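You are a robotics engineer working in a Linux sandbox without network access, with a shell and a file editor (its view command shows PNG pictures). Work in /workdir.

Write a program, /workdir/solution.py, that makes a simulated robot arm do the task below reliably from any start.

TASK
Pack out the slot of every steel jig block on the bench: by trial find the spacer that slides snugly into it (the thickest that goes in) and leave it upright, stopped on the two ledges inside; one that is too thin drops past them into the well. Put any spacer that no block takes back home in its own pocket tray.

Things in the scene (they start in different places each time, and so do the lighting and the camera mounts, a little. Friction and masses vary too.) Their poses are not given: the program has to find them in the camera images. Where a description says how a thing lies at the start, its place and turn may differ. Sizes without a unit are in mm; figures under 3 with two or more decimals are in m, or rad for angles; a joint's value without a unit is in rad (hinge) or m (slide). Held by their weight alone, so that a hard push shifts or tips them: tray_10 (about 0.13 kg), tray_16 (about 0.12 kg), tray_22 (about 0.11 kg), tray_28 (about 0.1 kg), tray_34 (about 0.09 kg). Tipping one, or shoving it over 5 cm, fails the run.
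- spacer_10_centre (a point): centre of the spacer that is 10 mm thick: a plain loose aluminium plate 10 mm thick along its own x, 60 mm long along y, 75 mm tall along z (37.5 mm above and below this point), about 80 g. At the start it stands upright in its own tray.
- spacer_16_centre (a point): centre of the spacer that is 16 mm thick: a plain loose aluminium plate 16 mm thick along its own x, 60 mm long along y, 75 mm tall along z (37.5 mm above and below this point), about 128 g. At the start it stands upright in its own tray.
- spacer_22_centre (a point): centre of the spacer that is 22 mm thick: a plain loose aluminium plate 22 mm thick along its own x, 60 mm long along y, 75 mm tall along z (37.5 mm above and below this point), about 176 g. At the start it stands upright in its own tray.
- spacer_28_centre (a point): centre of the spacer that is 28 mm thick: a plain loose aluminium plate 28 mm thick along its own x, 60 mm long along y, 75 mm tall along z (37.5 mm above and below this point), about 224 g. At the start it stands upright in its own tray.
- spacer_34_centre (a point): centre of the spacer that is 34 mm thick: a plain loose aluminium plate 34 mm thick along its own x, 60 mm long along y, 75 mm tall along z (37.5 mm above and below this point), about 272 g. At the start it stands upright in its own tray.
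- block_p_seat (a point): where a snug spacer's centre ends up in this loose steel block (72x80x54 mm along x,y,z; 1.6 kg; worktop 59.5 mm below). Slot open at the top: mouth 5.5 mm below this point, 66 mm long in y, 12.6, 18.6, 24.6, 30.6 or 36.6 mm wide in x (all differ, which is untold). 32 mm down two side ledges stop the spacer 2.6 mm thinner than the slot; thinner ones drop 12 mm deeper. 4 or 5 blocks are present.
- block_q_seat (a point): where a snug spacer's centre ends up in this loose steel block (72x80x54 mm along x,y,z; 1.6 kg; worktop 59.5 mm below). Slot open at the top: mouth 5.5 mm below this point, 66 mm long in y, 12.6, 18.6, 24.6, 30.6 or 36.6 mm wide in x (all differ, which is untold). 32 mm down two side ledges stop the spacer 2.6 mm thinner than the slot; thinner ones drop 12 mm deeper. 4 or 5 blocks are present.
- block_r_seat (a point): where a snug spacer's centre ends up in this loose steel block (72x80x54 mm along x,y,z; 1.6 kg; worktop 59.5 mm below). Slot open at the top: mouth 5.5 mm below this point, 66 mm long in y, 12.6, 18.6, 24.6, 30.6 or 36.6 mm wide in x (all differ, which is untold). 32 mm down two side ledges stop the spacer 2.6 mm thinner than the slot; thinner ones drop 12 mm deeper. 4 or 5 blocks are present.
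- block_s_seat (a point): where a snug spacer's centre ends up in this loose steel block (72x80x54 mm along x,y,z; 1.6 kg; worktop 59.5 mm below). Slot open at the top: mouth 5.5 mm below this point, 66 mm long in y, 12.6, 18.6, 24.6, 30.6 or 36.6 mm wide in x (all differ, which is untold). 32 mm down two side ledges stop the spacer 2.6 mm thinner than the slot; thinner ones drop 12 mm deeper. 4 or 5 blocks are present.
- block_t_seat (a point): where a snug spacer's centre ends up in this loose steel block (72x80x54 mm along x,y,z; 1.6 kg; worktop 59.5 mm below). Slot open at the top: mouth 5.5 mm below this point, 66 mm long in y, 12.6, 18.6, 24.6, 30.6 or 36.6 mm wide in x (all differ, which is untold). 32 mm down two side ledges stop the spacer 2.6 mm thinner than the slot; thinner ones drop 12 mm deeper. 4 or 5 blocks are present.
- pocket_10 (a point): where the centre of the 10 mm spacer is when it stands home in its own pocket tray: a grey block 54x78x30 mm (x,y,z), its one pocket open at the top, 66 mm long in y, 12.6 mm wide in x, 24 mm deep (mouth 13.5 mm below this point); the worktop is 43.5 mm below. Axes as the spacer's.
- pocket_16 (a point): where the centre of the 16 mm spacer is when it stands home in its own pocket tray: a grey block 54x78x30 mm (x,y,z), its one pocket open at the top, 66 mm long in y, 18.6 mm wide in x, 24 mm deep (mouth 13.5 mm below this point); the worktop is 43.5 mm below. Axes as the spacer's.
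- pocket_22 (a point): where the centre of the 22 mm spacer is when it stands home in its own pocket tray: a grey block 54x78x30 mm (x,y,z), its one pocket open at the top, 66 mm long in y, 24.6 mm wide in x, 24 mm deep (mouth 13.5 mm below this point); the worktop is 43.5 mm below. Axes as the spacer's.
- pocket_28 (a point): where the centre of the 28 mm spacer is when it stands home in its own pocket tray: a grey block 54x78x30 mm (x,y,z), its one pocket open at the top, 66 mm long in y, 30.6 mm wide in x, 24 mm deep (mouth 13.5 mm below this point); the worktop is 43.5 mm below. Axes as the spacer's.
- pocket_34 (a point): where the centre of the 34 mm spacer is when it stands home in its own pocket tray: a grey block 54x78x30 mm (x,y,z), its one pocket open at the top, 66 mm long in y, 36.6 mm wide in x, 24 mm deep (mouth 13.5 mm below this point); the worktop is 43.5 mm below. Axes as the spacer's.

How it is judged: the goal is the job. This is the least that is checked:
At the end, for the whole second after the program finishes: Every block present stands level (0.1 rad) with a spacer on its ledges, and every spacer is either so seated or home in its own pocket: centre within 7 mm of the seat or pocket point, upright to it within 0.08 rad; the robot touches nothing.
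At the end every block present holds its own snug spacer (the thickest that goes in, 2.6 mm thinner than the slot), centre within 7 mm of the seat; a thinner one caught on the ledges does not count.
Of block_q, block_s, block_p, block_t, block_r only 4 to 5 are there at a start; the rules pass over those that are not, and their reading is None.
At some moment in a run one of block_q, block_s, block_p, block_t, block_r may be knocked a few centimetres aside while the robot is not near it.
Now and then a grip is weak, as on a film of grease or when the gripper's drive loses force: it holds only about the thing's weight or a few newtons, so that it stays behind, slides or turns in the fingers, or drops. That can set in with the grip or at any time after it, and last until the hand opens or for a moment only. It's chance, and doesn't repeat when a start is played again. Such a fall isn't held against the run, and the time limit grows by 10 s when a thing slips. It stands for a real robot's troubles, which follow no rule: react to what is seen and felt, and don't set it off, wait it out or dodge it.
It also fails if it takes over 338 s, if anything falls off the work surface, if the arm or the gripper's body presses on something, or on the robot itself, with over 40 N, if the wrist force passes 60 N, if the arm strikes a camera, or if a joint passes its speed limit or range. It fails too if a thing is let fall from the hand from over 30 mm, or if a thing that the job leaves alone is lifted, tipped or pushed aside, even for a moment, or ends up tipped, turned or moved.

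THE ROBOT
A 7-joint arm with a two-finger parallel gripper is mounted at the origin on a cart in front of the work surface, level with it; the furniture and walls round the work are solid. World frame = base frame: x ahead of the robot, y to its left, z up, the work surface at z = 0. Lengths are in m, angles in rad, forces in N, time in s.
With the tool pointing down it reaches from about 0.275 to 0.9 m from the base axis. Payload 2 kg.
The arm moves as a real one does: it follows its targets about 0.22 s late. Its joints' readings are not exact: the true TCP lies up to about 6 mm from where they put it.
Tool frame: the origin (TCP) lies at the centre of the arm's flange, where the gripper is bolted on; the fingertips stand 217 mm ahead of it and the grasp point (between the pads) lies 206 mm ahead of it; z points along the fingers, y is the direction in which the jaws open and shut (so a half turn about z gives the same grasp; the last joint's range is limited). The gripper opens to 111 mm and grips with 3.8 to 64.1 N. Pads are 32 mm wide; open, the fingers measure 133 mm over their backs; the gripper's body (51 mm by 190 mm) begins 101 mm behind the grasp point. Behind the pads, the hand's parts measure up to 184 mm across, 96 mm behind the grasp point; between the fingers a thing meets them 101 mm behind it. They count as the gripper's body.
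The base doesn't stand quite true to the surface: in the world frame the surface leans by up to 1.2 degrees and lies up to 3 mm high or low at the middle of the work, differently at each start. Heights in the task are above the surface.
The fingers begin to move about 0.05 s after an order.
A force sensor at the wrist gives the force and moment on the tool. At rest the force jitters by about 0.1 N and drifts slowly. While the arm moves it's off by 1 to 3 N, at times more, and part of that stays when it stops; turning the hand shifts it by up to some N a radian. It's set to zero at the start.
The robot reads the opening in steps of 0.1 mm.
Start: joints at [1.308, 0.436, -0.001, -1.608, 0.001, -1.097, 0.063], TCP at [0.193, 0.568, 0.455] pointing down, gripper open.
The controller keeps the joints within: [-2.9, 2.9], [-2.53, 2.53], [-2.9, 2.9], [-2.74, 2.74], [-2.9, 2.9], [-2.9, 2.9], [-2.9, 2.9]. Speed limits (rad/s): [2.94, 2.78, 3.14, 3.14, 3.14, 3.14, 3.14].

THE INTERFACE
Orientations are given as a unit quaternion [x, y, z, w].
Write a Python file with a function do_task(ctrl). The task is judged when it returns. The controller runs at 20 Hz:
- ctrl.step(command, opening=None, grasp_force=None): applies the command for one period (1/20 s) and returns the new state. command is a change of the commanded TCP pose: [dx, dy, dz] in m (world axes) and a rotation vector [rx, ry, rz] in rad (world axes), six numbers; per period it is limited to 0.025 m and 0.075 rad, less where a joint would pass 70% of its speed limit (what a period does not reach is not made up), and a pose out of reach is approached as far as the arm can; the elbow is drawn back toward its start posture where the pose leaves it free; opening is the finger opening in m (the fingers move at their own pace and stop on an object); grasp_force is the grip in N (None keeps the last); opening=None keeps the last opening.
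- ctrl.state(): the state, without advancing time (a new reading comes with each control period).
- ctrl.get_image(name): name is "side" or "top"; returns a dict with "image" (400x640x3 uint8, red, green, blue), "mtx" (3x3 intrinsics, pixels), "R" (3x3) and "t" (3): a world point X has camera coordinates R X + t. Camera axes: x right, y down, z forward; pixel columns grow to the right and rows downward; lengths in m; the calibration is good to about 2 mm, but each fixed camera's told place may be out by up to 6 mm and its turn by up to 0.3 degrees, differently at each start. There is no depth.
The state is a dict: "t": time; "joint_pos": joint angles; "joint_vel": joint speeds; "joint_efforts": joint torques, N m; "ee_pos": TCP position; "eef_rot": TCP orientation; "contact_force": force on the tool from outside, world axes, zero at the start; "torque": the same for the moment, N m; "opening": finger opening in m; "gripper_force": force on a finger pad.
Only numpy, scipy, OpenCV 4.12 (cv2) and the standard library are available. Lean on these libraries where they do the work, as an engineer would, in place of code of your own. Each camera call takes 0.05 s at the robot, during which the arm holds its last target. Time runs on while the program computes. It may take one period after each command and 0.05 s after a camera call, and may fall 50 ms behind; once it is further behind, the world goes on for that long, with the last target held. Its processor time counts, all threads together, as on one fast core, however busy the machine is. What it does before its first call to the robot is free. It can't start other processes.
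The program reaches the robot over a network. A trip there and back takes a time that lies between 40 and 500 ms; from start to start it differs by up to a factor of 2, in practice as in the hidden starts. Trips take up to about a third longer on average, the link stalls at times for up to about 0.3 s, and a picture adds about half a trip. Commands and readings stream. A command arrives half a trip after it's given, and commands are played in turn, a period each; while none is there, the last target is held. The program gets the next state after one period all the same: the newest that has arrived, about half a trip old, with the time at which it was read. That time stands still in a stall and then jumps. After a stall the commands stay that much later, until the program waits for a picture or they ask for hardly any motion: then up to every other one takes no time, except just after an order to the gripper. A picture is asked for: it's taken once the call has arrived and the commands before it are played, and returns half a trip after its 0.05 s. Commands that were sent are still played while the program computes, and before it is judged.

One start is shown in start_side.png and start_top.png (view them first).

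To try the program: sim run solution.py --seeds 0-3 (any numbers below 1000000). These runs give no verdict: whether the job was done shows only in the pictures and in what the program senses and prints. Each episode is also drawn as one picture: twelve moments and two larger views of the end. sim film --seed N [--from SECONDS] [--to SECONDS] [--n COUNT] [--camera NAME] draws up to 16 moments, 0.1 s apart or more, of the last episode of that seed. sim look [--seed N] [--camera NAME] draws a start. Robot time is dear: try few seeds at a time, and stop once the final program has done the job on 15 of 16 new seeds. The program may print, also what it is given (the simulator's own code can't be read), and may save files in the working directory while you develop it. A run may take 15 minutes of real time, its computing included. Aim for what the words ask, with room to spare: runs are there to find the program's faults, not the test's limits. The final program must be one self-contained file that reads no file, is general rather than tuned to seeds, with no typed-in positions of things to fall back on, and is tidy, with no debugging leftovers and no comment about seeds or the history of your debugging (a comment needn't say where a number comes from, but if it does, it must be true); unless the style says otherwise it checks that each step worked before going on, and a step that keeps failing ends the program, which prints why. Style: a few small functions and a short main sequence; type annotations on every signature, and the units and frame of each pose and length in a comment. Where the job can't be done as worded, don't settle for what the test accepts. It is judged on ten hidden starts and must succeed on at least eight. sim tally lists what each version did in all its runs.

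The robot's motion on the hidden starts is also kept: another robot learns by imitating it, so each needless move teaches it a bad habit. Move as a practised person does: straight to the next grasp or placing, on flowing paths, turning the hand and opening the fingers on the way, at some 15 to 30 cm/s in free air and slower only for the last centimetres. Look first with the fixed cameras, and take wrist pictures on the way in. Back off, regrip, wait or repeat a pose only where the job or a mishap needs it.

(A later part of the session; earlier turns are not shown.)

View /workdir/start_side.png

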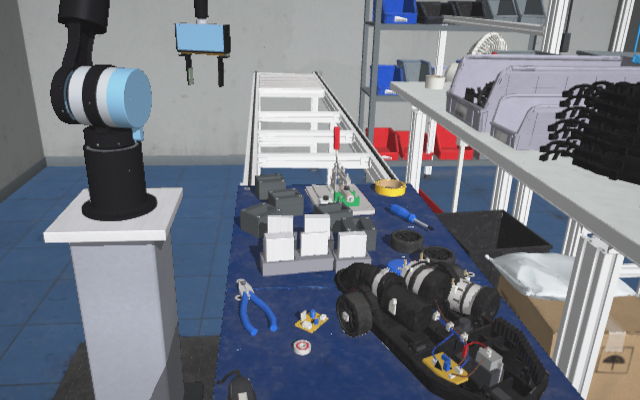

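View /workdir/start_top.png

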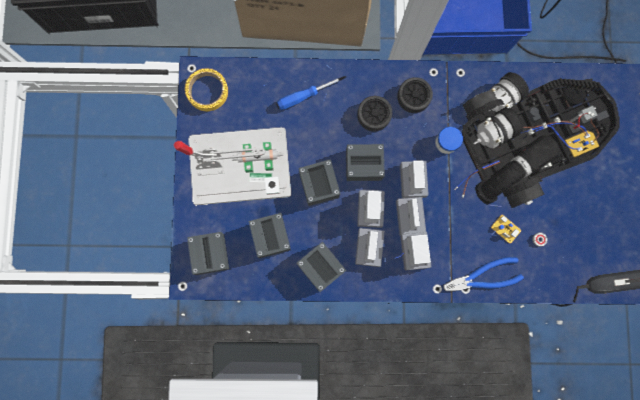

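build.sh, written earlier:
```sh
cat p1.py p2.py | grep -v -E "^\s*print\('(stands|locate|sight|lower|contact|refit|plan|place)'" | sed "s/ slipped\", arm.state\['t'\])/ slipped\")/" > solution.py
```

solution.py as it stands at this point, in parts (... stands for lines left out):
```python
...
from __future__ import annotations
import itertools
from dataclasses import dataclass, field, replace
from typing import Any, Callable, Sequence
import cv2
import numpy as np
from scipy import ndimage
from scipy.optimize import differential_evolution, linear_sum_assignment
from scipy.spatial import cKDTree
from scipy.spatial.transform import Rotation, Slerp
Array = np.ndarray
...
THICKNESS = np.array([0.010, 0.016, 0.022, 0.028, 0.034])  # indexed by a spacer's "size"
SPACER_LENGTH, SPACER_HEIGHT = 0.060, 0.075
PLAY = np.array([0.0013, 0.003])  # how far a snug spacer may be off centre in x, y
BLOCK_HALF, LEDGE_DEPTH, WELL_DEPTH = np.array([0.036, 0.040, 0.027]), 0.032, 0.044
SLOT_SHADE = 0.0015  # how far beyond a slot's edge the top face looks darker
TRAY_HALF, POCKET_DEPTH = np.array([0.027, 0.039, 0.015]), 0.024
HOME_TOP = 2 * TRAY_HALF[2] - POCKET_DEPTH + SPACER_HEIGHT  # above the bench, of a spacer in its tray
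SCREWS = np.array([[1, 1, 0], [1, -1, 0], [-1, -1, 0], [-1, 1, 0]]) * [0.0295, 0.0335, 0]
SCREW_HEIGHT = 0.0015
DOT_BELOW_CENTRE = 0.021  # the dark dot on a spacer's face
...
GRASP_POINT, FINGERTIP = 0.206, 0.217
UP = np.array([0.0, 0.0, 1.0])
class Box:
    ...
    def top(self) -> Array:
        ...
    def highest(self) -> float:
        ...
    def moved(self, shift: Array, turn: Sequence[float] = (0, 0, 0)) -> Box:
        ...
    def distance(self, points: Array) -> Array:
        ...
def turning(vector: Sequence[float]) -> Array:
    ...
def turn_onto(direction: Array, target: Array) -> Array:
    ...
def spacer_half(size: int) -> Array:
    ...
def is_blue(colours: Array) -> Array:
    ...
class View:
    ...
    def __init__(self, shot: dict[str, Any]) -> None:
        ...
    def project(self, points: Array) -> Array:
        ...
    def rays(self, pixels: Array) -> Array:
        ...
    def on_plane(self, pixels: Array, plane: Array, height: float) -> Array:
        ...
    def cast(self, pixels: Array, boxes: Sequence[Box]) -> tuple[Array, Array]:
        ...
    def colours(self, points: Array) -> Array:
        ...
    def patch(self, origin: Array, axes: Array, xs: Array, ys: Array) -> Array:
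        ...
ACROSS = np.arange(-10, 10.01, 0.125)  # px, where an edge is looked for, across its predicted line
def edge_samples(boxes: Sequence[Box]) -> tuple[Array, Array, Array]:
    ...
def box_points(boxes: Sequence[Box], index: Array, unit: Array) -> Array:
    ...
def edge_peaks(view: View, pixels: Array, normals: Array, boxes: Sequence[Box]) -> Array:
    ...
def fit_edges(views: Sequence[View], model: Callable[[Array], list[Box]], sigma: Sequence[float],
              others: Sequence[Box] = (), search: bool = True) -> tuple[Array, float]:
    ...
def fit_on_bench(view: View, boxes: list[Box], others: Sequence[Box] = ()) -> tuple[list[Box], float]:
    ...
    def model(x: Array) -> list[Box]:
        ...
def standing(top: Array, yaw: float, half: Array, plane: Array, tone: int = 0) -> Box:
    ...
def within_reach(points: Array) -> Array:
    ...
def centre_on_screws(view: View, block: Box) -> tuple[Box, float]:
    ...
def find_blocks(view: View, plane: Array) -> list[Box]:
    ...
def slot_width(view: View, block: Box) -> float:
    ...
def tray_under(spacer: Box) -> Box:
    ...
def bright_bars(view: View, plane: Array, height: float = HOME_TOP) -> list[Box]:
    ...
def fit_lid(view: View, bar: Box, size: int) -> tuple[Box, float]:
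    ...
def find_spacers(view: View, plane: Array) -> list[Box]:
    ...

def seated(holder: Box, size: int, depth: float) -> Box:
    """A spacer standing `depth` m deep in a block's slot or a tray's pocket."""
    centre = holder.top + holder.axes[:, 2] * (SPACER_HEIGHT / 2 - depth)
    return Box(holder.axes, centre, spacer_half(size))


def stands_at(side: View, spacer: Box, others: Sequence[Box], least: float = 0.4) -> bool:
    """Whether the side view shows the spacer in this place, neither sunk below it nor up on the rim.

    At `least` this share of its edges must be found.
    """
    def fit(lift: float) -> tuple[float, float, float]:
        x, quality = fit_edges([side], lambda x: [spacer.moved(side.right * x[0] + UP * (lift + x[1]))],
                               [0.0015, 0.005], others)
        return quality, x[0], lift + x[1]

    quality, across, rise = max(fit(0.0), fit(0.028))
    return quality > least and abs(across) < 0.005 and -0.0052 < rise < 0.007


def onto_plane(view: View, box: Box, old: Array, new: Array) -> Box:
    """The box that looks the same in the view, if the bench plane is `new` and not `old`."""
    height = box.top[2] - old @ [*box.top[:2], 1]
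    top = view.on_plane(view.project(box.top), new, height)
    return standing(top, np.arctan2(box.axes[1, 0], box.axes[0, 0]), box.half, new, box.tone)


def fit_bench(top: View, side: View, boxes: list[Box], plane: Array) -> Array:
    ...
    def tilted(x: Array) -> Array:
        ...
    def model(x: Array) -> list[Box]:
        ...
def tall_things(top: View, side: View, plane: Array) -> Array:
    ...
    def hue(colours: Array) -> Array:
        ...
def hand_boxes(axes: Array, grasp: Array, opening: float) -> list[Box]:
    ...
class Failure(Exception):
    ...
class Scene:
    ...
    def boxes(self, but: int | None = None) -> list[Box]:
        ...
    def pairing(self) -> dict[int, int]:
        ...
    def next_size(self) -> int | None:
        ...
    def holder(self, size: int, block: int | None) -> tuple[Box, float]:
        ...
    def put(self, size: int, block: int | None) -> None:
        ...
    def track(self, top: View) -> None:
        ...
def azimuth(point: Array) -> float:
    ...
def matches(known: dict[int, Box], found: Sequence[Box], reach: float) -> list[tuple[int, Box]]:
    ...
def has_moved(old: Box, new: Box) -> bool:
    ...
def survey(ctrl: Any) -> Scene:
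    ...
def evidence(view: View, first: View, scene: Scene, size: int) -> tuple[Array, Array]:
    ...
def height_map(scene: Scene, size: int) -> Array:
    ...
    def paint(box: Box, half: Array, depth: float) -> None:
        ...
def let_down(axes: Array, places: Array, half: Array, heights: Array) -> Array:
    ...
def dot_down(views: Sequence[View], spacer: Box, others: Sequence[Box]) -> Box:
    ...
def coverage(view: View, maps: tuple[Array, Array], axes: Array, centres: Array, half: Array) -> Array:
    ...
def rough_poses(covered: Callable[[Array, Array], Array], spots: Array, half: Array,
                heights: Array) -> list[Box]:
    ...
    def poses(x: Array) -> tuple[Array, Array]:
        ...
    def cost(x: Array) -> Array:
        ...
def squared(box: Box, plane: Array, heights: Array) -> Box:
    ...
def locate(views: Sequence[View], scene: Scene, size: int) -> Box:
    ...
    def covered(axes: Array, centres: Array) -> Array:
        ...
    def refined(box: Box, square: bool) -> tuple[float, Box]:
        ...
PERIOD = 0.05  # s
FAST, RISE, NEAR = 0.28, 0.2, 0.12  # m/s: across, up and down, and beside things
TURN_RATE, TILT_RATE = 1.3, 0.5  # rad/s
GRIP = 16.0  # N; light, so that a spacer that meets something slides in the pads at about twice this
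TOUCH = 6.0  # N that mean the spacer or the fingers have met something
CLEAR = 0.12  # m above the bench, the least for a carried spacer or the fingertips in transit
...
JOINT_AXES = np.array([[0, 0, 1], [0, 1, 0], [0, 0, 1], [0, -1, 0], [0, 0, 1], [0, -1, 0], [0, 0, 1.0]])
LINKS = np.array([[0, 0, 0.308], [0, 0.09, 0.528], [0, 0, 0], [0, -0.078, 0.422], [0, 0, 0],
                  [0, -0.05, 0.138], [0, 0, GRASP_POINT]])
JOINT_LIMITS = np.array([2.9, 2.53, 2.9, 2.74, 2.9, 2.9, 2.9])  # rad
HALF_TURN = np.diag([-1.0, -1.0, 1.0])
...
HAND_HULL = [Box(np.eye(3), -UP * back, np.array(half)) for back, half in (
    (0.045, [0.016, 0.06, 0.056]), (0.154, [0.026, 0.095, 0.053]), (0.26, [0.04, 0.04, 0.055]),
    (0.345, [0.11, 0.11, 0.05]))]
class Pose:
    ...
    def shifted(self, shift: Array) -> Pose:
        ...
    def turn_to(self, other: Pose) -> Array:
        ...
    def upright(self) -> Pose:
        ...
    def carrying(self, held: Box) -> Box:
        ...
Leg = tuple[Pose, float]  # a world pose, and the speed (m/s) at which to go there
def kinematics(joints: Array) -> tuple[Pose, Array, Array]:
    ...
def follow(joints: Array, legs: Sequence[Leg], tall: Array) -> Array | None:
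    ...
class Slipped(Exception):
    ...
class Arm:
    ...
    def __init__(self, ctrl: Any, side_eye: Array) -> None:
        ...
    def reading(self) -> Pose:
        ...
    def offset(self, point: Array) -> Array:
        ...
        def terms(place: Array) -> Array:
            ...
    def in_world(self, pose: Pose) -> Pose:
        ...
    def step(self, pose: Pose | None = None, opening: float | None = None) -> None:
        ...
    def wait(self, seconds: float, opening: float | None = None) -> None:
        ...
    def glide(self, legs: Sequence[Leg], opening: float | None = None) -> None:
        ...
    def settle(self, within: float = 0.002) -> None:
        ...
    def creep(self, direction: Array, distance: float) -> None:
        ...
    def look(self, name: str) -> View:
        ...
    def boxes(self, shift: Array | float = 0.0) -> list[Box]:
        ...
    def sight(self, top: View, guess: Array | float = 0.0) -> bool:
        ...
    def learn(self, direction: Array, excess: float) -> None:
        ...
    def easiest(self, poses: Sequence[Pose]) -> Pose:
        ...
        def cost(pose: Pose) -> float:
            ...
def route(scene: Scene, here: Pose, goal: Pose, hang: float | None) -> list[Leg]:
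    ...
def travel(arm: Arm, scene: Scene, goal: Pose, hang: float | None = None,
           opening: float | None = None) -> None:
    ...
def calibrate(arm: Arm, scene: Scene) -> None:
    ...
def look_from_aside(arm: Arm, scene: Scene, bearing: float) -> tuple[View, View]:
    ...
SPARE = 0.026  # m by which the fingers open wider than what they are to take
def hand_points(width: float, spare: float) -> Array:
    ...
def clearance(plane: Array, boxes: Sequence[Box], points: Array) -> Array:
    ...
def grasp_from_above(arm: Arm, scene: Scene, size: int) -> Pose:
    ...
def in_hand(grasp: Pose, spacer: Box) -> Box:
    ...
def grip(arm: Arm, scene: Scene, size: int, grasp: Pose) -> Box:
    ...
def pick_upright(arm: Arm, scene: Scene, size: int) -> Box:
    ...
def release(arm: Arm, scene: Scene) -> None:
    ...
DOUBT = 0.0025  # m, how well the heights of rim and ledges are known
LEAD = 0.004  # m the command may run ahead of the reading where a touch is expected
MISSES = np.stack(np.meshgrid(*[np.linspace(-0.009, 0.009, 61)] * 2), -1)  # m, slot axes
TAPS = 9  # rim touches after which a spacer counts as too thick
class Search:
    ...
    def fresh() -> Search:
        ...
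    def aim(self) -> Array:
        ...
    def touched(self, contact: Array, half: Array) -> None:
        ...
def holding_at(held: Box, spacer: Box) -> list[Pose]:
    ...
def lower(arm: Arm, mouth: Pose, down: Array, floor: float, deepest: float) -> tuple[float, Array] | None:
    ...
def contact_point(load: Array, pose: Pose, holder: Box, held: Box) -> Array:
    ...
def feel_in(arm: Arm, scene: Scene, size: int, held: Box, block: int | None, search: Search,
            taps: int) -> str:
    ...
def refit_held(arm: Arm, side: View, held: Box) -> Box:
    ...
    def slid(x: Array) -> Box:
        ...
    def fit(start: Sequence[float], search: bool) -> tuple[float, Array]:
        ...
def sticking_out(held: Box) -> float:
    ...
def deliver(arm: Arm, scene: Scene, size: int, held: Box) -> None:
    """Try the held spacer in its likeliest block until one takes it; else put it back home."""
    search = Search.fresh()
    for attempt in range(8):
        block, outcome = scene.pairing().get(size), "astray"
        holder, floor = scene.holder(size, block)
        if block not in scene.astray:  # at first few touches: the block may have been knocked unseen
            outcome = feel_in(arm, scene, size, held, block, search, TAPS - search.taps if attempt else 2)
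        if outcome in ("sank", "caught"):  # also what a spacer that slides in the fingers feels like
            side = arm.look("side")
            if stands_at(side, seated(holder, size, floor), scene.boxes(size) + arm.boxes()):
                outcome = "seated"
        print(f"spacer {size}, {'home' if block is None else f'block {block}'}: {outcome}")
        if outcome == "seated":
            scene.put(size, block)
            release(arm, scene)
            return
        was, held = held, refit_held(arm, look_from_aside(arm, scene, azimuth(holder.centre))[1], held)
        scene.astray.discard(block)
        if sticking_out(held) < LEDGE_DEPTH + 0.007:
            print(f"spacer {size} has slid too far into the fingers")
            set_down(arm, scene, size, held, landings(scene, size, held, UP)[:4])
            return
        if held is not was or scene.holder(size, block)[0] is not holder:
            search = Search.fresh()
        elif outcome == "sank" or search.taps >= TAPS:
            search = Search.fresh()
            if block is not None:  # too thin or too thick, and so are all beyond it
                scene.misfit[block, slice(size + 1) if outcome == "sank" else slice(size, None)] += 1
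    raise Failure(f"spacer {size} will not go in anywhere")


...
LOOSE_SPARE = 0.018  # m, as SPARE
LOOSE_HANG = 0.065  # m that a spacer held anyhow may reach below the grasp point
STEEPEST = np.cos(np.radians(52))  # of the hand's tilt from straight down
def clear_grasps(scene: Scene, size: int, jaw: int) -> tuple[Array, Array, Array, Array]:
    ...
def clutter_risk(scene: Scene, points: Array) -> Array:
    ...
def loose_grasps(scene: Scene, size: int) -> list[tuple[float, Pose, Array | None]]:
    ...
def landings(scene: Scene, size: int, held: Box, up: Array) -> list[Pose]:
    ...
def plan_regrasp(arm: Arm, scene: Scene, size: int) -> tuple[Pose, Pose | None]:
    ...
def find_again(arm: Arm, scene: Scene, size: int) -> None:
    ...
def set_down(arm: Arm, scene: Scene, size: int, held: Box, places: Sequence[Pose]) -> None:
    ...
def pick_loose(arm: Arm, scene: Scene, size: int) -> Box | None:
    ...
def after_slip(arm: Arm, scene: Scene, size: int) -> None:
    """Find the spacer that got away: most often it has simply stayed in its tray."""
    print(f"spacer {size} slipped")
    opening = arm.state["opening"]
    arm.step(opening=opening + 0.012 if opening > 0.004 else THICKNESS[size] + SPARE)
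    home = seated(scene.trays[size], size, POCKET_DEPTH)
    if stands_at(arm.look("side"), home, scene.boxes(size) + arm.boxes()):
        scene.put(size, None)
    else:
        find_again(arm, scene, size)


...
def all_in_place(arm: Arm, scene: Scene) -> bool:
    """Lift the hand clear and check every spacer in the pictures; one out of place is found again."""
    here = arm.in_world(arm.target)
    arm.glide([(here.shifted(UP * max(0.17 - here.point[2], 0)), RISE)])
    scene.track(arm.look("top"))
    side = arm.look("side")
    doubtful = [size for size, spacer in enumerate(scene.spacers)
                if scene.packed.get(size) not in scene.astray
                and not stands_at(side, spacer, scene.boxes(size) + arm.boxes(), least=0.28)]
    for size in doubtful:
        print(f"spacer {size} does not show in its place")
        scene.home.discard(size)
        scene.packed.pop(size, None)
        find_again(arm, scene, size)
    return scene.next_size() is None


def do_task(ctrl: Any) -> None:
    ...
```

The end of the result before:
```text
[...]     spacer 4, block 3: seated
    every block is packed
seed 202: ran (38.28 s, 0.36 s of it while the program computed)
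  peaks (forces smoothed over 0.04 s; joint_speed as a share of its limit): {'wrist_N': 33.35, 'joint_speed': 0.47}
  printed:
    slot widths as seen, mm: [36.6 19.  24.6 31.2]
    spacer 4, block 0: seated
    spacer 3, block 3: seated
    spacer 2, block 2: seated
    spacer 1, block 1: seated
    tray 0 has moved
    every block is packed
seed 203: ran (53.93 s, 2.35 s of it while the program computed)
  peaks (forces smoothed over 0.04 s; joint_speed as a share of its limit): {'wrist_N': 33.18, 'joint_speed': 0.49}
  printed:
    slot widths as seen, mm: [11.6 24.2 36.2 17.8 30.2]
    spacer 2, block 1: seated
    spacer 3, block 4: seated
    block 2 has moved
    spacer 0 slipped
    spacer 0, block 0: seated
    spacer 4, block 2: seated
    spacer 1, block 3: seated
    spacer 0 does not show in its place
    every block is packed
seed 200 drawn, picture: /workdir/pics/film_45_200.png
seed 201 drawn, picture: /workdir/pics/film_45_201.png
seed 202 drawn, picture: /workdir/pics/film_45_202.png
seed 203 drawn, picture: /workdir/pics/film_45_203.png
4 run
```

```bash
cd /workdir && cat p1.py p2.py wrap.py > dev.py && sim run dev.py --seeds 200,203 | grep -v -E 'sight|lower' | sed 's/np.float64//g' | sed -E 's/([0-9]\.[0-9]{4})[0-9]+/\1/g' | cut -c1-170
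```

View /workdir/pics/film_45_202.png

```text
seed 200: ran (38.93 s, 0.32 s of it while the program computed)
  peaks (forces smoothed over 0.04 s; joint_speed as a share of its limit): {'wrist_N': 33.29, 'joint_speed': 0.49}
  printed:
    slot widths as seen, mm: [30.8 13.6 36.8 19. ]
    spacer 3, block 0: seated
    spacer 4 slipped 14.5417
    stands ((0.5902), (-0.0015), (-0.0001)) ((0.3235), (-0.0013), (0.0166))
    spacer 4, block 2: seated
    spacer 1, block 3: seated
    spacer 0, block 1: seated
    stands ((0.6846), (0.0005), (-0.0007)) ((0.3756), (-8.1839e-05), (0.0385))
    stands ((0.7039), (-0.0018), (-0.0010)) ((0.6314), (-0.0019), (0.0277))
    stands ((0.6002), (-0.0001), (-0.0012)) ((0.3346), (-0.0003), (0.0190))
    stands ((0.6528), (4.1152e-05), (-0.0006)) ((0.6084), (0.0011), (0.0288))
    stands ((0.6290), (-0.0007), (-0.0011)) ((0.4284), (-0.0008), (0.0267))
    every block is packed
    log data/r47769
seed 203: ran (54.39 s, 2.95 s of it while the program computed)
  peaks (forces smoothed over 0.04 s; joint_speed as a share of its limit): {'wrist_N': 33.94, 'joint_speed': 0.49}
  printed:
    slot widths as seen, mm: [11.6 24.2 36.2 17.8 30.2]
    spacer 2 slipped 7.125
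    stands ((0.6684), (-0.0007), (0.0001)) ((0.4453), (-0.0007), (0.0157))
    spacer 2, block 1: seated
    spacer 3, block 4: seated
    block 2 has moved
    spacer 0, block 0: seated
    spacer 4, block 2: seated
    spacer 1, block 3: seated
    stands ((0.6455), (0.0008), (0.0007)) ((0.7820), (0.0005), (0.0280))
    stands ((0.7455), (0.0012), (-0.0001)) ((0.5772), (0.0013), (0.0334))
    stands ((0.7012), (0.0021), (-0.0025)) ((0.3024), (0.0020), (0.0203))
    stands ((0.4332), (0.0022), (-0.0009)) ((0.4095), (0.0017), (0.0409))
    stands ((0.7532), (-0.0003), (-0.0001)) ((0.3465), (-0.0005), (0.0381))
    spacer 0 does not show in its place
    locate [0.35 0.35 0.71 0.87 0.88 0.88 1.05 1.05 1.06 0.52 0.23 0.83 0.82 0.82 0.91 1.17 1.18 1.18 1.18 0.02 1.18 0.24 0.4  0.28 0.21]
    every block is packed
    log data/r47880
seed 200 drawn, picture: /workdir/pics/film_47_200.png
seed 203 drawn, picture: /workdir/pics/film_47_203.png
2 run
```

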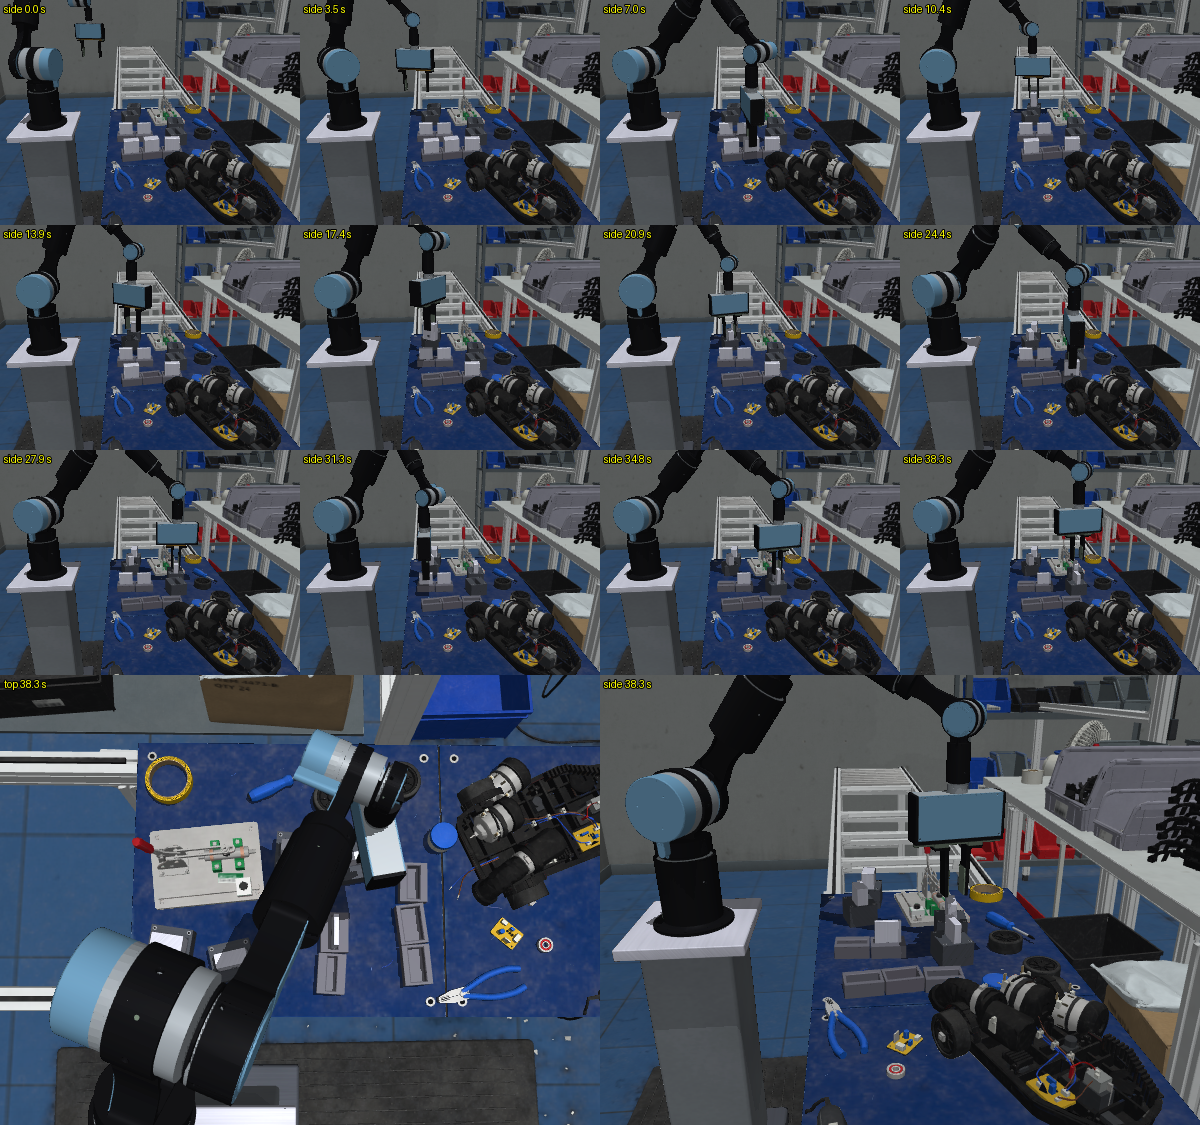

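```bash
cd /workdir && python3 - <<'E'
def sub(f,pairs):
    s=open(f).read()
    for a,b in pairs:
        assert s.count(a)==1,a
        s=s.replace(a,b)
    open(f,'w').write(s)
s=open('p1.py').read()
old=s[s.index("def stands_at"):s.index("def onto_plane")]
sub('p1.py',[(old,'''def seen_at(side: View, spacer: Box, others: Sequence[Box]) -> float:
    """The share (0..1) of a spacer's edges in the side view; 0 if it stands lower, higher or aside."""
    x, quality = fit_edges([side], lambda x: [spacer.moved(side.right * x[0] + UP * x[1])],
                           [0.0015, 0.005], others)
    print('stands', x * 1e3, quality)
    return quality if abs(x[0]) < 0.005 and -0.0052 < x[1] < 0.007 else 0.0


''')])
sub('p2.py',[('not stands_at(side, spacer, scene.boxes(size) + arm.boxes(), least=0.28)]','seen_at(side, spacer, scene.boxes(size) + arm.boxes()) < 0.28]'),
('if stands_at(arm.look("side"), home, scene.boxes(size) + arm.boxes()):','if seen_at(arm.look("side"), home, scene.boxes(size) + arm.boxes()) > 0.4:'),
('''            if stands_at(side, seated(holder, size, floor), scene.boxes(size) + arm.boxes()):
''','''            on_floor, on_rim = (seen_at(side, seated(holder, size, depth), scene.boxes(size) + arm.boxes())
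                                for depth in (floor, 0.0))
            if on_floor > max(on_rim, 0.4):
''')])
E
sh build.sh; grep -n stands_at solution.py; awk 'length>110' solution.py; sim run solution.py --seeds 300-303
```

```text
seed 300: ran (44.94 s, 0.38 s of it while the program computed)
  peaks (forces smoothed over 0.04 s; joint_speed as a share of its limit): {'wrist_N': 35.12, 'joint_speed': 0.5}
  printed:
    slot widths as seen, mm: [16.8 13.4 37.4 25.2 31.2]
    spacer 2, block 3: seated
    spacer 4 slipped
    spacer 4, block 2: seated
    spacer 1, block 0: seated
    spacer 3, block 4: seated
    spacer 0, block 1: seated
    every block is packed
seed 301: ran (43.88 s, 0.43 s of it while the program computed)
  peaks (forces smoothed over 0.04 s; joint_speed as a share of its limit): {'wrist_N': 35.32, 'joint_speed': 0.58}
  printed:
    slot widths as seen, mm: [11.4 30.2 18.6 23. ]
    spacer 1, block 2: seated
    spacer 0, block 0: refused
    spacer 0, block 0: seated
    spacer 2, block 3: seated
    spacer 3, block 1: seated
    every block is packed
seed 302: ran (48.71 s, 0.47 s of it while the program computed)
  peaks (forces smoothed over 0.04 s; joint_speed as a share of its limit): {'wrist_N': 35.26, 'joint_speed': 0.48}
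  printed:
    slot widths as seen, mm: [13.6 25.2 19.2 37.8 31.4]
    spacer 0, block 0: seated
    spacer 2, block 1: seated
    spacer 4, block 3: seated
    spacer 3, block 4: seated
    spacer 1, block 2: seated
    every block is packed
seed 303: ran (41.65 s, 0.38 s of it while the program computed)
  peaks (forces smoothed over 0.04 s; joint_speed as a share of its limit): {'wrist_N': 31.51, 'joint_speed': 0.49}
  printed:
    slot widths as seen, mm: [30.8 12.6 18.6 25.4]
    spacer 3, block 0: seated
    spacer 0 slipped
    spacer 0, block 1: seated
    spacer 2, block 3: seated
    spacer 1, block 2: seated
    every block is packed
seed 300 drawn, picture: /workdir/pics/film_51_300.png
seed 301 drawn, picture: /workdir/pics/film_51_301.png
seed 302 drawn, picture: /workdir/pics/film_51_302.png
seed 303 drawn, picture: /workdir/pics/film_51_303.png
4 run
```

```bash
cd /workdir && sim run solution.py --seeds 304-309; cat > ends.py <<'E'
import sys,glob,cv2,numpy as np,os
ims=[]
for s in sys.argv[1:]:
    f=max(glob.glob(f'pics/film_*_{s}.png'),key=os.path.getmtime); im=cv2.imread(f)[675:]
    a=np.hstack([im[130:360,120:480],im[150:380,770:1030]]); a=cv2.resize(a,None,fx=1.6,fy=1.6,interpolation=cv2.INTER_CUBIC); a=np.uint8(255*(a/255)**.75)
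    cv2.putText(a,s,(5,25),0,.8,(0,255,255),2); ims.append(a)
ims+=[ims[0]*0]*(len(ims)%2)
cv2.imwrite('z1.png',np.vstack([np.hstack(ims[i:i+2]) for i in range(0,len(ims),2)]))
E
python3 ends.py 300 301 302 303 304 305 306 307 308 309
```

View /workdir/z1.png

```text
seed 304: ran (48.09 s, 0.33 s of it while the program computed)
  peaks (forces smoothed over 0.04 s; joint_speed as a share of its limit): {'wrist_N': 30.45, 'joint_speed': 0.56}
  printed:
    slot widths as seen, mm: [18.8 31.6 14.  37.8 28.6]
    spacer 1, block 0: seated
    spacer 4, block 3: seated
    spacer 3, block 1: seated
    spacer 0, block 2: seated
    spacer 2 slipped
    spacer 2, block 4: seated
    every block is packed
seed 305: ran (47.24 s, 0.48 s of it while the program computed)
  peaks (forces smoothed over 0.04 s; joint_speed as a share of its limit): {'wrist_N': 34.3, 'joint_speed': 0.52}
  printed:
    slot widths as seen, mm: [19.6 13.  37.4 25.  31.4]
    spacer 2, block 3: seated
    spacer 4, block 2: seated
    block 0 has moved
    spacer 0, block 1: seated
    spacer 1, block 0: seated
    spacer 3, block 4: seated
    every block is packed
seed 306: ran (48.08 s, 0.53 s of it while the program computed)
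  peaks (forces smoothed over 0.04 s; joint_speed as a share of its limit): {'wrist_N': 32.43, 'joint_speed': 0.45}
  printed:
    slot widths as seen, mm: [36.8 13.  20.  25.2 33.2]
    spacer 4, block 0: seated
    spacer 0, block 1: seated
    spacer 3, block 4: seated
    block 1 has moved
    spacer 1, block 2: seated
    spacer 2, block 3: seated
    every block is packed
seed 307: ran (54.88 s, 0.38 s of it while the program computed)
  peaks (forces smoothed over 0.04 s; joint_speed as a share of its limit): {'wrist_N': 31.19, 'joint_speed': 0.57}
  printed:
    slot widths as seen, mm: [36.6 18.  13.2 30.4 24.6]
    spacer 4, block 0: refused
    spacer 4, block 0: seated
    spacer 1, block 1: seated
    spacer 3, block 3: seated
    spacer 0, block 2: seated
    spacer 2, block 4: seated
    every block is packed
seed 308: ran (44.46 s, 0.38 s of it while the program computed)
  peaks (forces smoothed over 0.04 s; joint_speed as a share of its limit): {'wrist_N': 33.35, 'joint_speed': 0.49}
  printed:
    slot widths as seen, mm: [25.8 13.  36.4 18.4 31. ]
    spacer 1, block 3: seated
    spacer 0, block 1: seated
    spacer 3, block 4: seated
    spacer 2, block 0: seated
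    spacer 4, block 2: seated
    every block is packed
seed 309: ran (45.61 s, 0.17 s of it while the program computed)
  peaks (forces smoothed over 0.04 s; joint_speed as a share of its limit): {'wrist_N': 34.59, 'joint_speed': 0.47}
  printed:
    slot widths as seen, mm: [19.4 36.2 25.4 30.8 13.2]
    spacer 4, block 1: seated
    spacer 0, block 4: seated
    spacer 2, block 2: seated
    spacer 1, block 0: seated
    spacer 3, block 3: seated
    every block is packed
seed 304 drawn, picture: /workdir/pics/film_57_304.png
seed 305 drawn, picture: /workdir/pics/film_57_305.png
seed 306 drawn, picture: /workdir/pics/film_57_306.png
seed 307 drawn, picture: /workdir/pics/film_57_307.png
seed 308 drawn, picture: /workdir/pics/film_57_308.png
seed 309 drawn, picture: /workdir/pics/film_57_309.png
6 run
```

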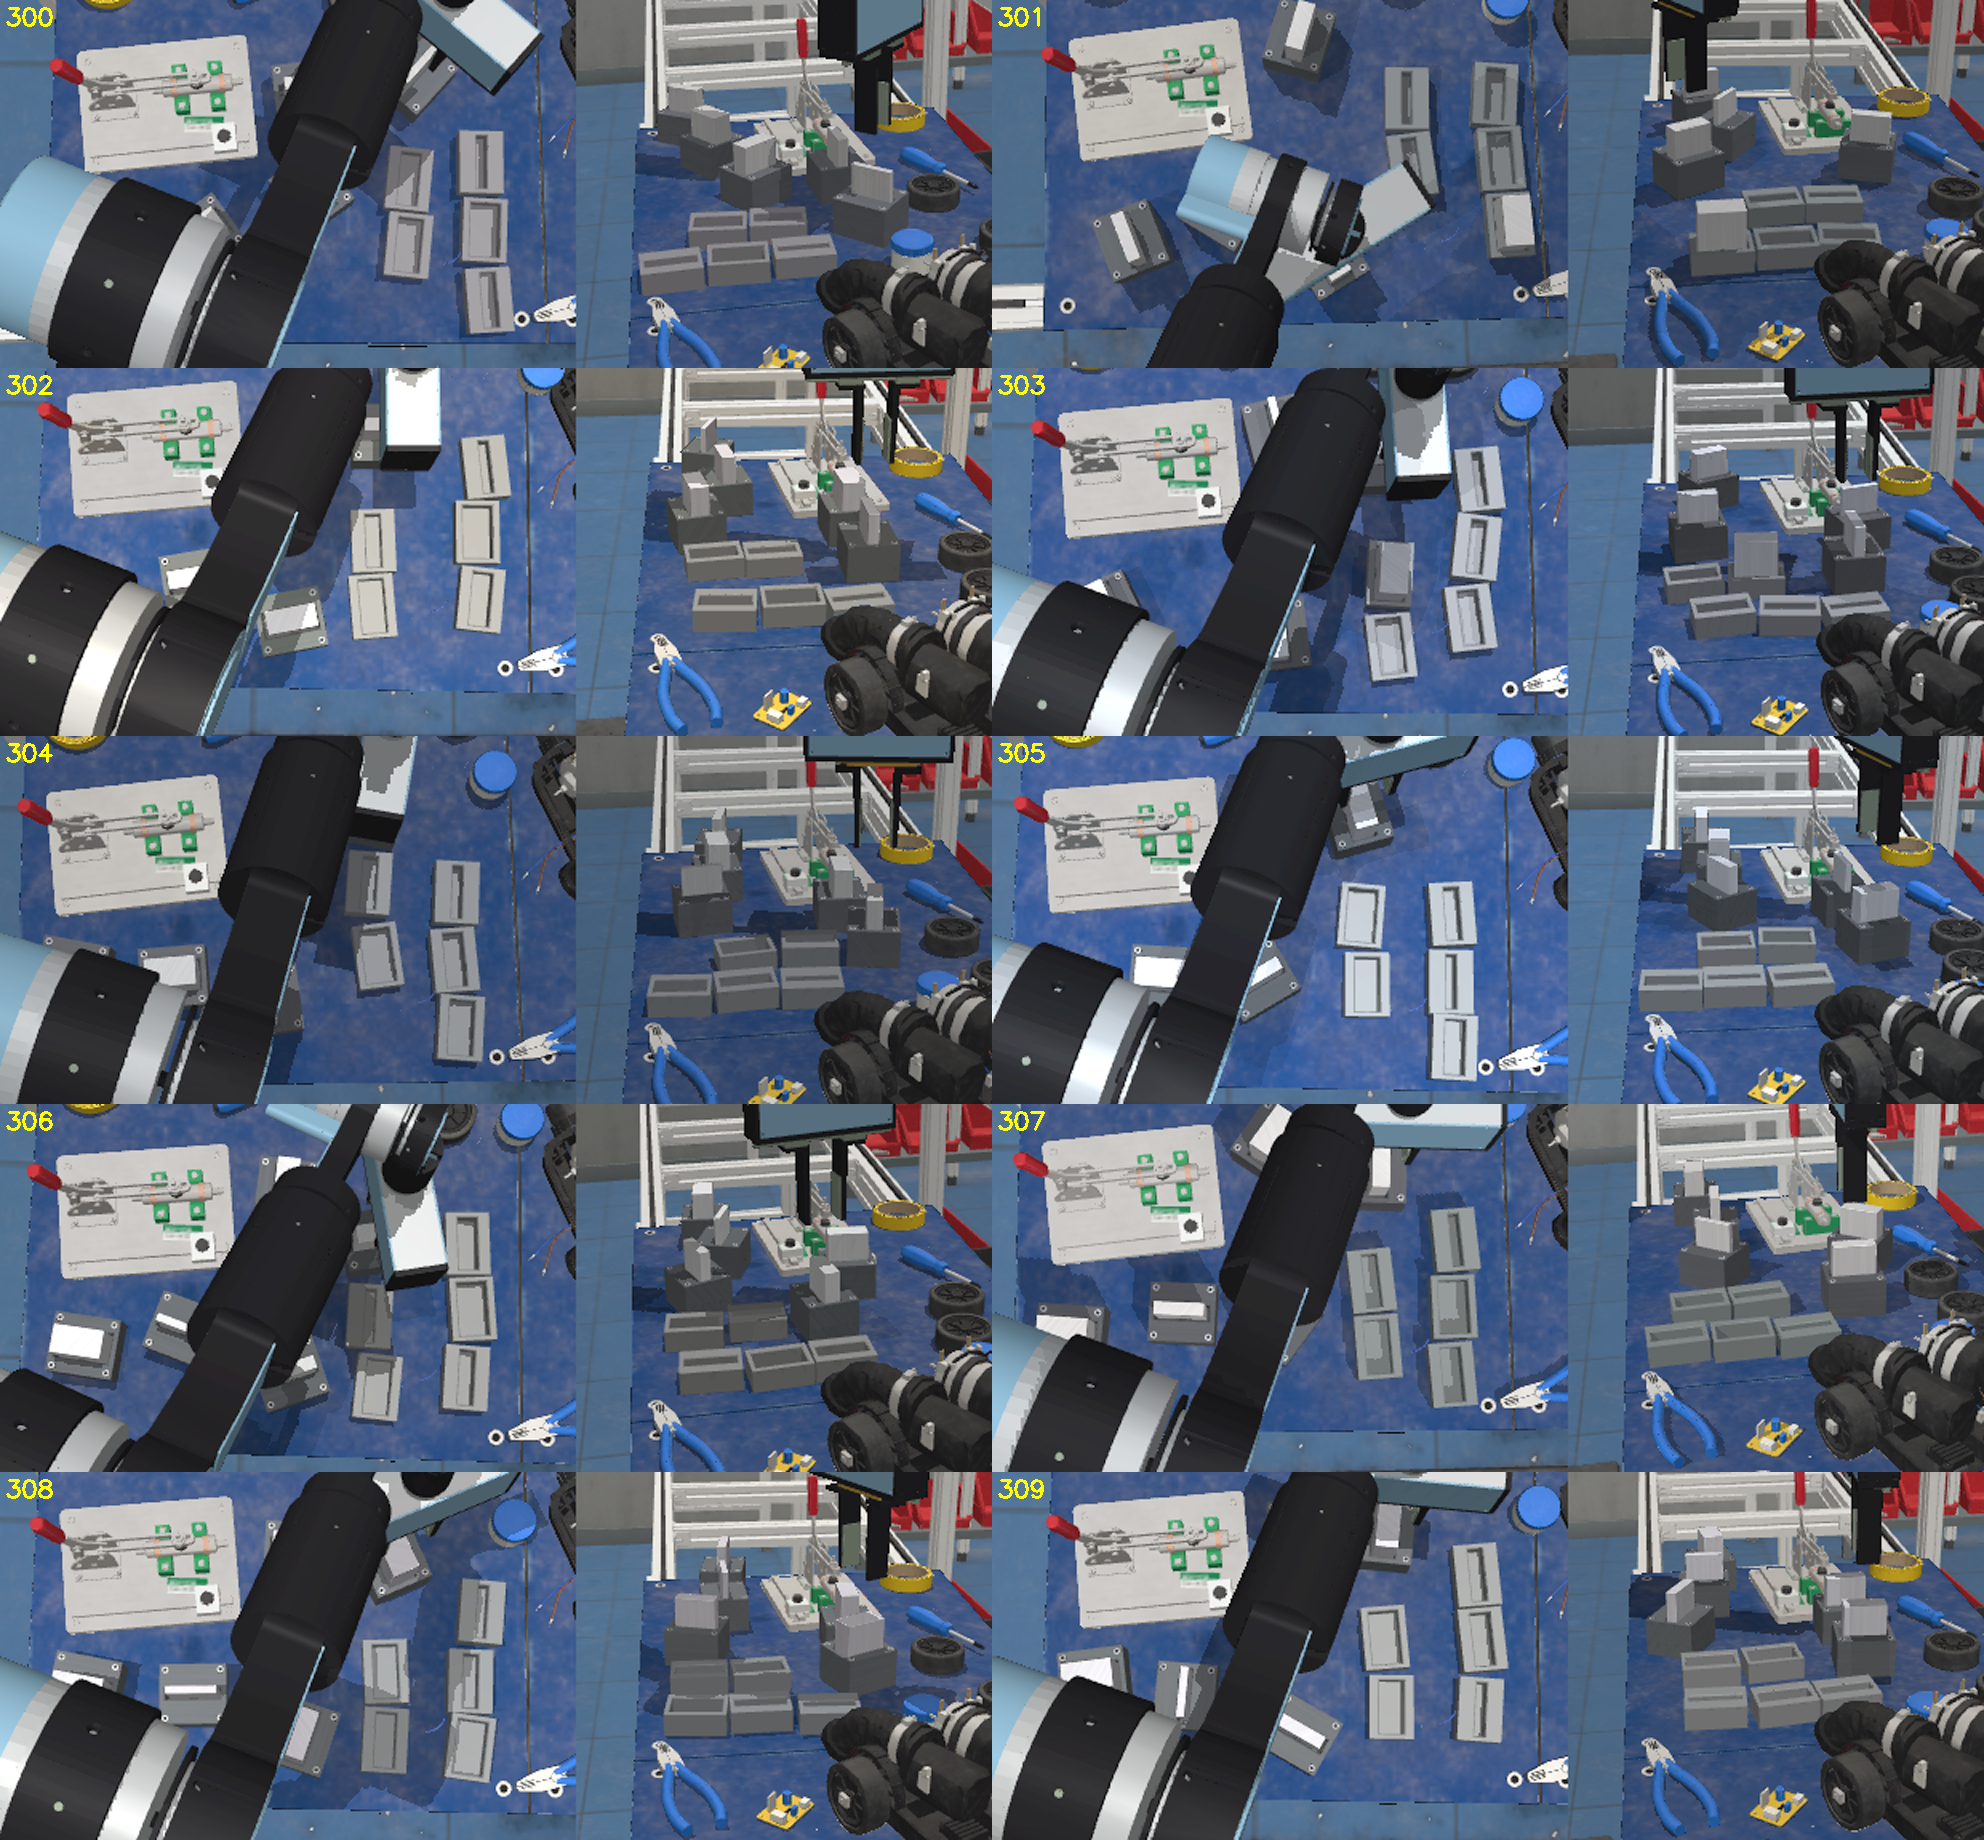

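```bash
cd /workdir && sim run solution.py --seeds 310-315; python3 ends.py 310 311 312 313 314 315; sim tally | tail -14
```

View /workdir/z1.png

```text
seed 310: ran (46.45 s, 0.31 s of it while the program computed)
  peaks (forces smoothed over 0.04 s; joint_speed as a share of its limit): {'wrist_N': 35.88, 'joint_speed': 0.49}
  printed:
    slot widths as seen, mm: [17.6 24.8 11.4 35.4 29.6]
    spacer 1, block 0: seated
    spacer 2, block 1: seated
    spacer 3, block 4: seated
    spacer 4, block 3: seated
    spacer 0, block 2: seated
    every block is packed
seed 311: ran (39.5 s, 0.3 s of it while the program computed)
  peaks (forces smoothed over 0.04 s; joint_speed as a share of its limit): {'wrist_N': 34.0, 'joint_speed': 0.5}
  printed:
    slot widths as seen, mm: [35.6 19.6 24.4 29.6]
    spacer 1, block 1: seated
    spacer 3, block 3: seated
    spacer 4 slipped
    spacer 4, block 0: seated
    spacer 2, block 2: seated
    every block is packed
seed 312: ran (44.45 s, 0.16 s of it while the program computed)
  peaks (forces smoothed over 0.04 s; joint_speed as a share of its limit): {'wrist_N': 35.71, 'joint_speed': 0.52}
  printed:
    slot widths as seen, mm: [24.8 31.8 18.6 37.  13. ]
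    spacer 2, block 0: seated
    spacer 0, block 4: seated
    block 2 has moved
    spacer 1, block 2: seated
    spacer 3, block 1: seated
    spacer 4, block 3: seated
    every block is packed
seed 313: ran (40.86 s, 0.65 s of it while the program computed)
  peaks (forces smoothed over 0.04 s; joint_speed as a share of its limit): {'wrist_N': 34.46, 'joint_speed': 0.26}
  printed:
    slot widths as seen, mm: [12.6 18.4 37.8 31.4]
    spacer 4, block 2: seated
    spacer 1 slipped
    spacer 1, block 1: seated
    spacer 0, block 0: seated
    spacer 3, block 3: seated
    every block is packed
seed 314: ran (37.26 s, 0.24 s of it while the program computed)
  peaks (forces smoothed over 0.04 s; joint_speed as a share of its limit): {'wrist_N': 31.83, 'joint_speed': 0.52}
  printed:
    slot widths as seen, mm: [12.4 19.6 31.2 25. ]
    spacer 1, block 1: seated
    spacer 2, block 3: seated
    spacer 3, block 2: seated
    spacer 0, block 0: seated
    every block is packed
seed 315: ran (35.92 s, 0.3 s of it while the program computed)
  peaks (forces smoothed over 0.04 s; joint_speed as a share of its limit): {'wrist_N': 33.02, 'joint_speed': 0.54}
  printed:
    slot widths as seen, mm: [36.6 24.4 12.4 18.6]
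    spacer 1, block 3: seated
    spacer 4, block 0: seated
    spacer 2, block 1: seated
    spacer 0, block 2: seated
    every block is packed
seed 310 drawn, picture: /workdir/pics/film_63_310.png
seed 311 drawn, picture: /workdir/pics/film_63_311.png
seed 312 drawn, picture: /workdir/pics/film_63_312.png
seed 313 drawn, picture: /workdir/pics/film_63_313.png
seed 314 drawn, picture: /workdir/pics/film_63_314.png
seed 315 drawn, picture: /workdir/pics/film_63_315.png
6 run
versions 1-6: 21 runs
version 7, dev.py: 4 runs, on seeds 8-11; peak wrist force 25 N, highest fall 0 mm, largest shift of a thing to be left alone 0 mm
version 8, dev.py: 1 runs, on seeds 12; peak wrist force 2 N, highest fall 44 mm, largest shift of a thing to be left alone 0 mm
version 9, dev.py: 3 runs, on seeds 12-14; peak wrist force 67 N, highest fall 82 mm, largest shift of a thing to be left alone 0 mm
version 10, dev.py: 3 runs, on seeds 13-15; peak wrist force 32 N, highest fall 680 mm, largest shift of a thing to be left alone 0 mm
version 11, dev.py: 2 runs, on seeds 15-16; peak wrist force 37 N, highest fall 0 mm, largest shift of a thing to be left alone 0 mm
version 12, solution.py: 4 runs, on seeds 100-103; peak wrist force 36 N, highest fall 0 mm, largest shift of a thing to be left alone 0 mm
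version 13, dev.py: 1 runs, on seeds 102; peak wrist force 35 N, highest fall 0 mm, largest shift of a thing to be left alone 0 mm
version 14, dev.py: 1 runs, on seeds 17; peak wrist force 34 N, highest fall 0 mm, largest shift of a thing to be left alone 0 mm
version 15, dev.py: 1 runs, on seeds 100; peak wrist force 35 N, highest fall 0 mm, largest shift of a thing to be left alone 0 mm
version 16, solution.py: 4 runs, on seeds 200-203; peak wrist force 33 N, highest fall 0 mm, largest shift of a thing to be left alone 0 mm
version 17, dev.py: 2 runs, on seeds 200,203; peak wrist force 34 N, highest fall 0 mm, largest shift of a thing to be left alone 0 mm
version 18, solution.py as it stands: 16 runs, on seeds 300-315; peak wrist force 36 N, highest fall 0 mm, largest shift of a thing to be left alone 0 mm
```

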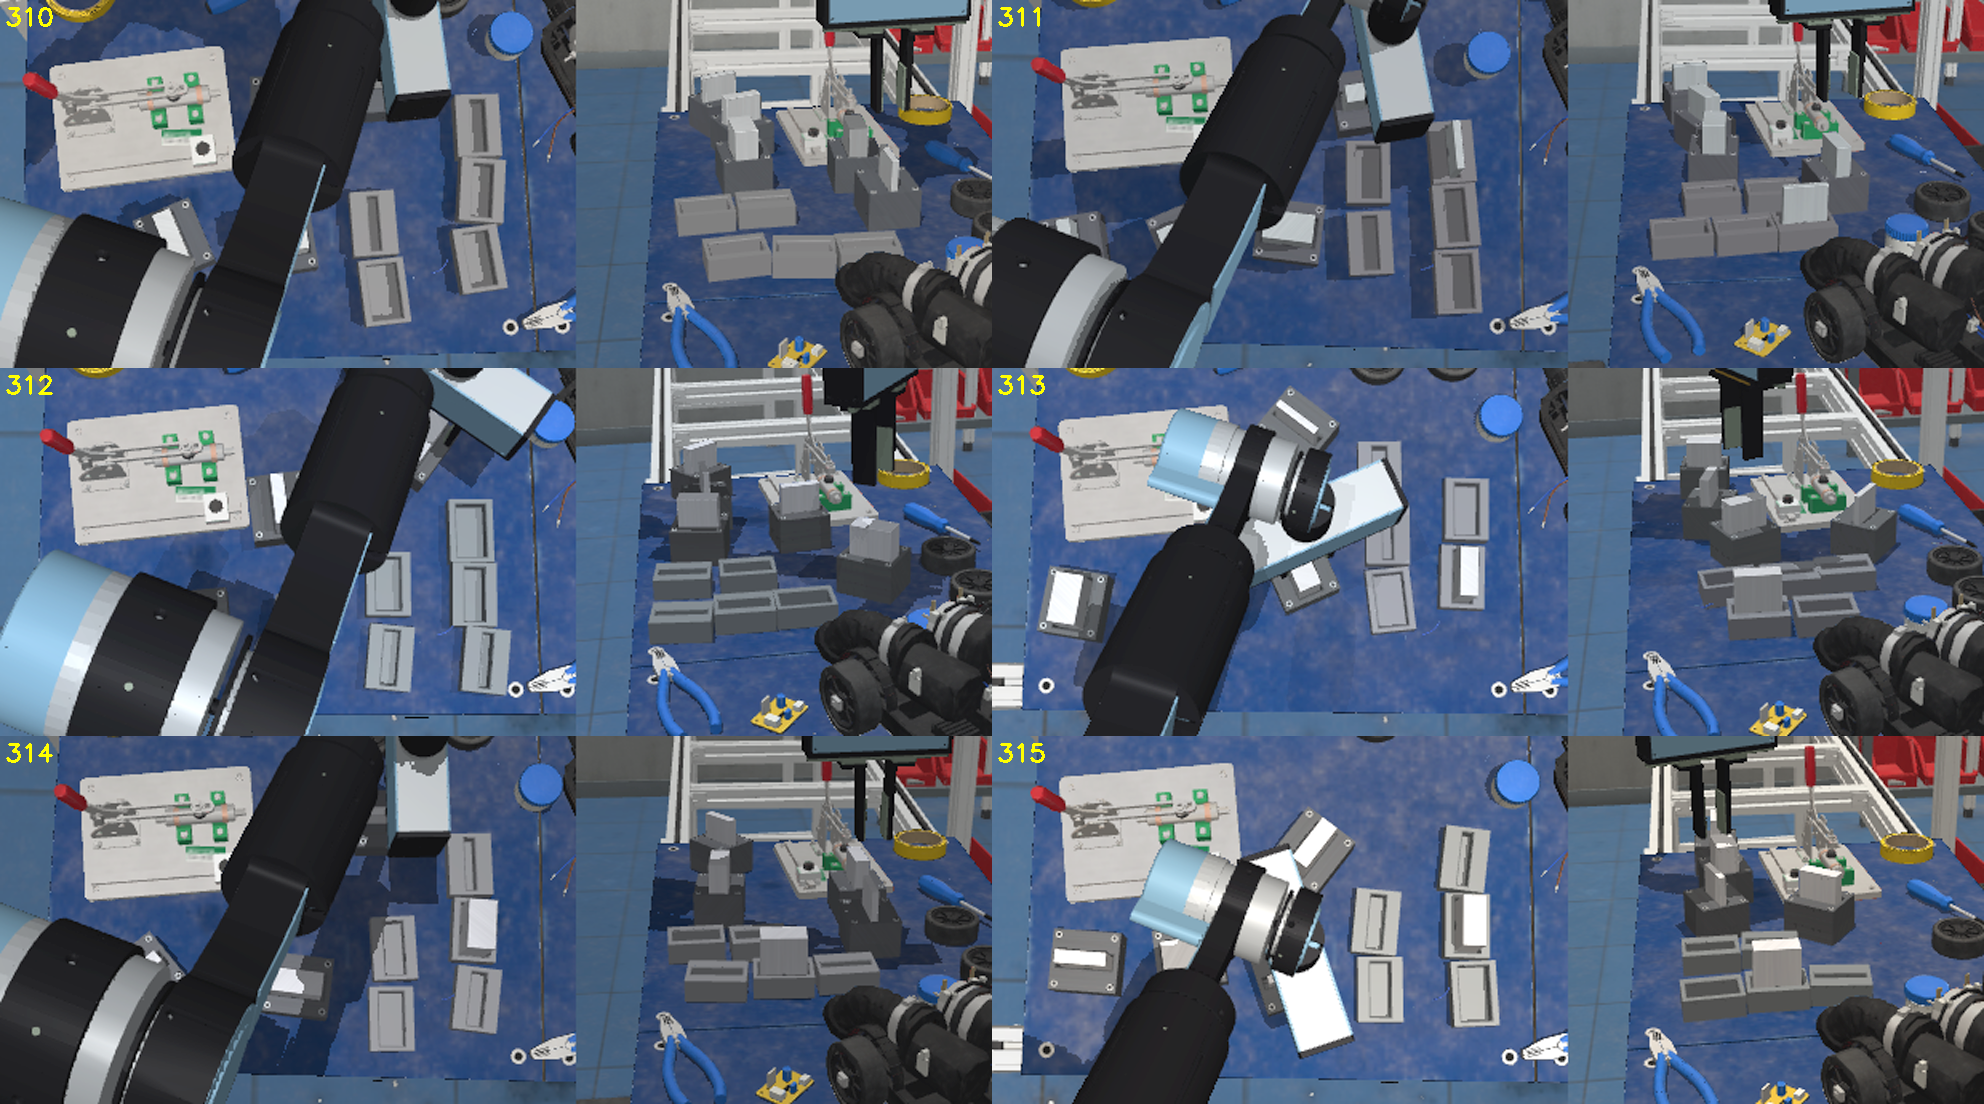

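```bash
cd /workdir && grep -n -E "print\(|open\(|pickle|[sS]eed|debug|TODO" solution.py; wc -l solution.py; python3 -c "import solution" && echo ok
```

```text
460:                print(f"block {k} has moved")
469:                    print(f"tray {size} has moved")
503:    print("slot widths as seen, mm:", np.round(widths * 1000, 1))
608:                                      seed=0)
983:        print("weak grip; gripping again")
1154:        print(f"spacer {size}, {'home' if block is None else f'block {block}'}: {outcome}")
1162:            print(f"spacer {size} has slid too far into the fingers")
1323:    print(f"spacer {size} slipped")
1345:        print(f"spacer {size} does not show in its place")
1361:                    print("every block is packed")
1372:        print("stopped:", failure)
1372 solution.py
ok
```

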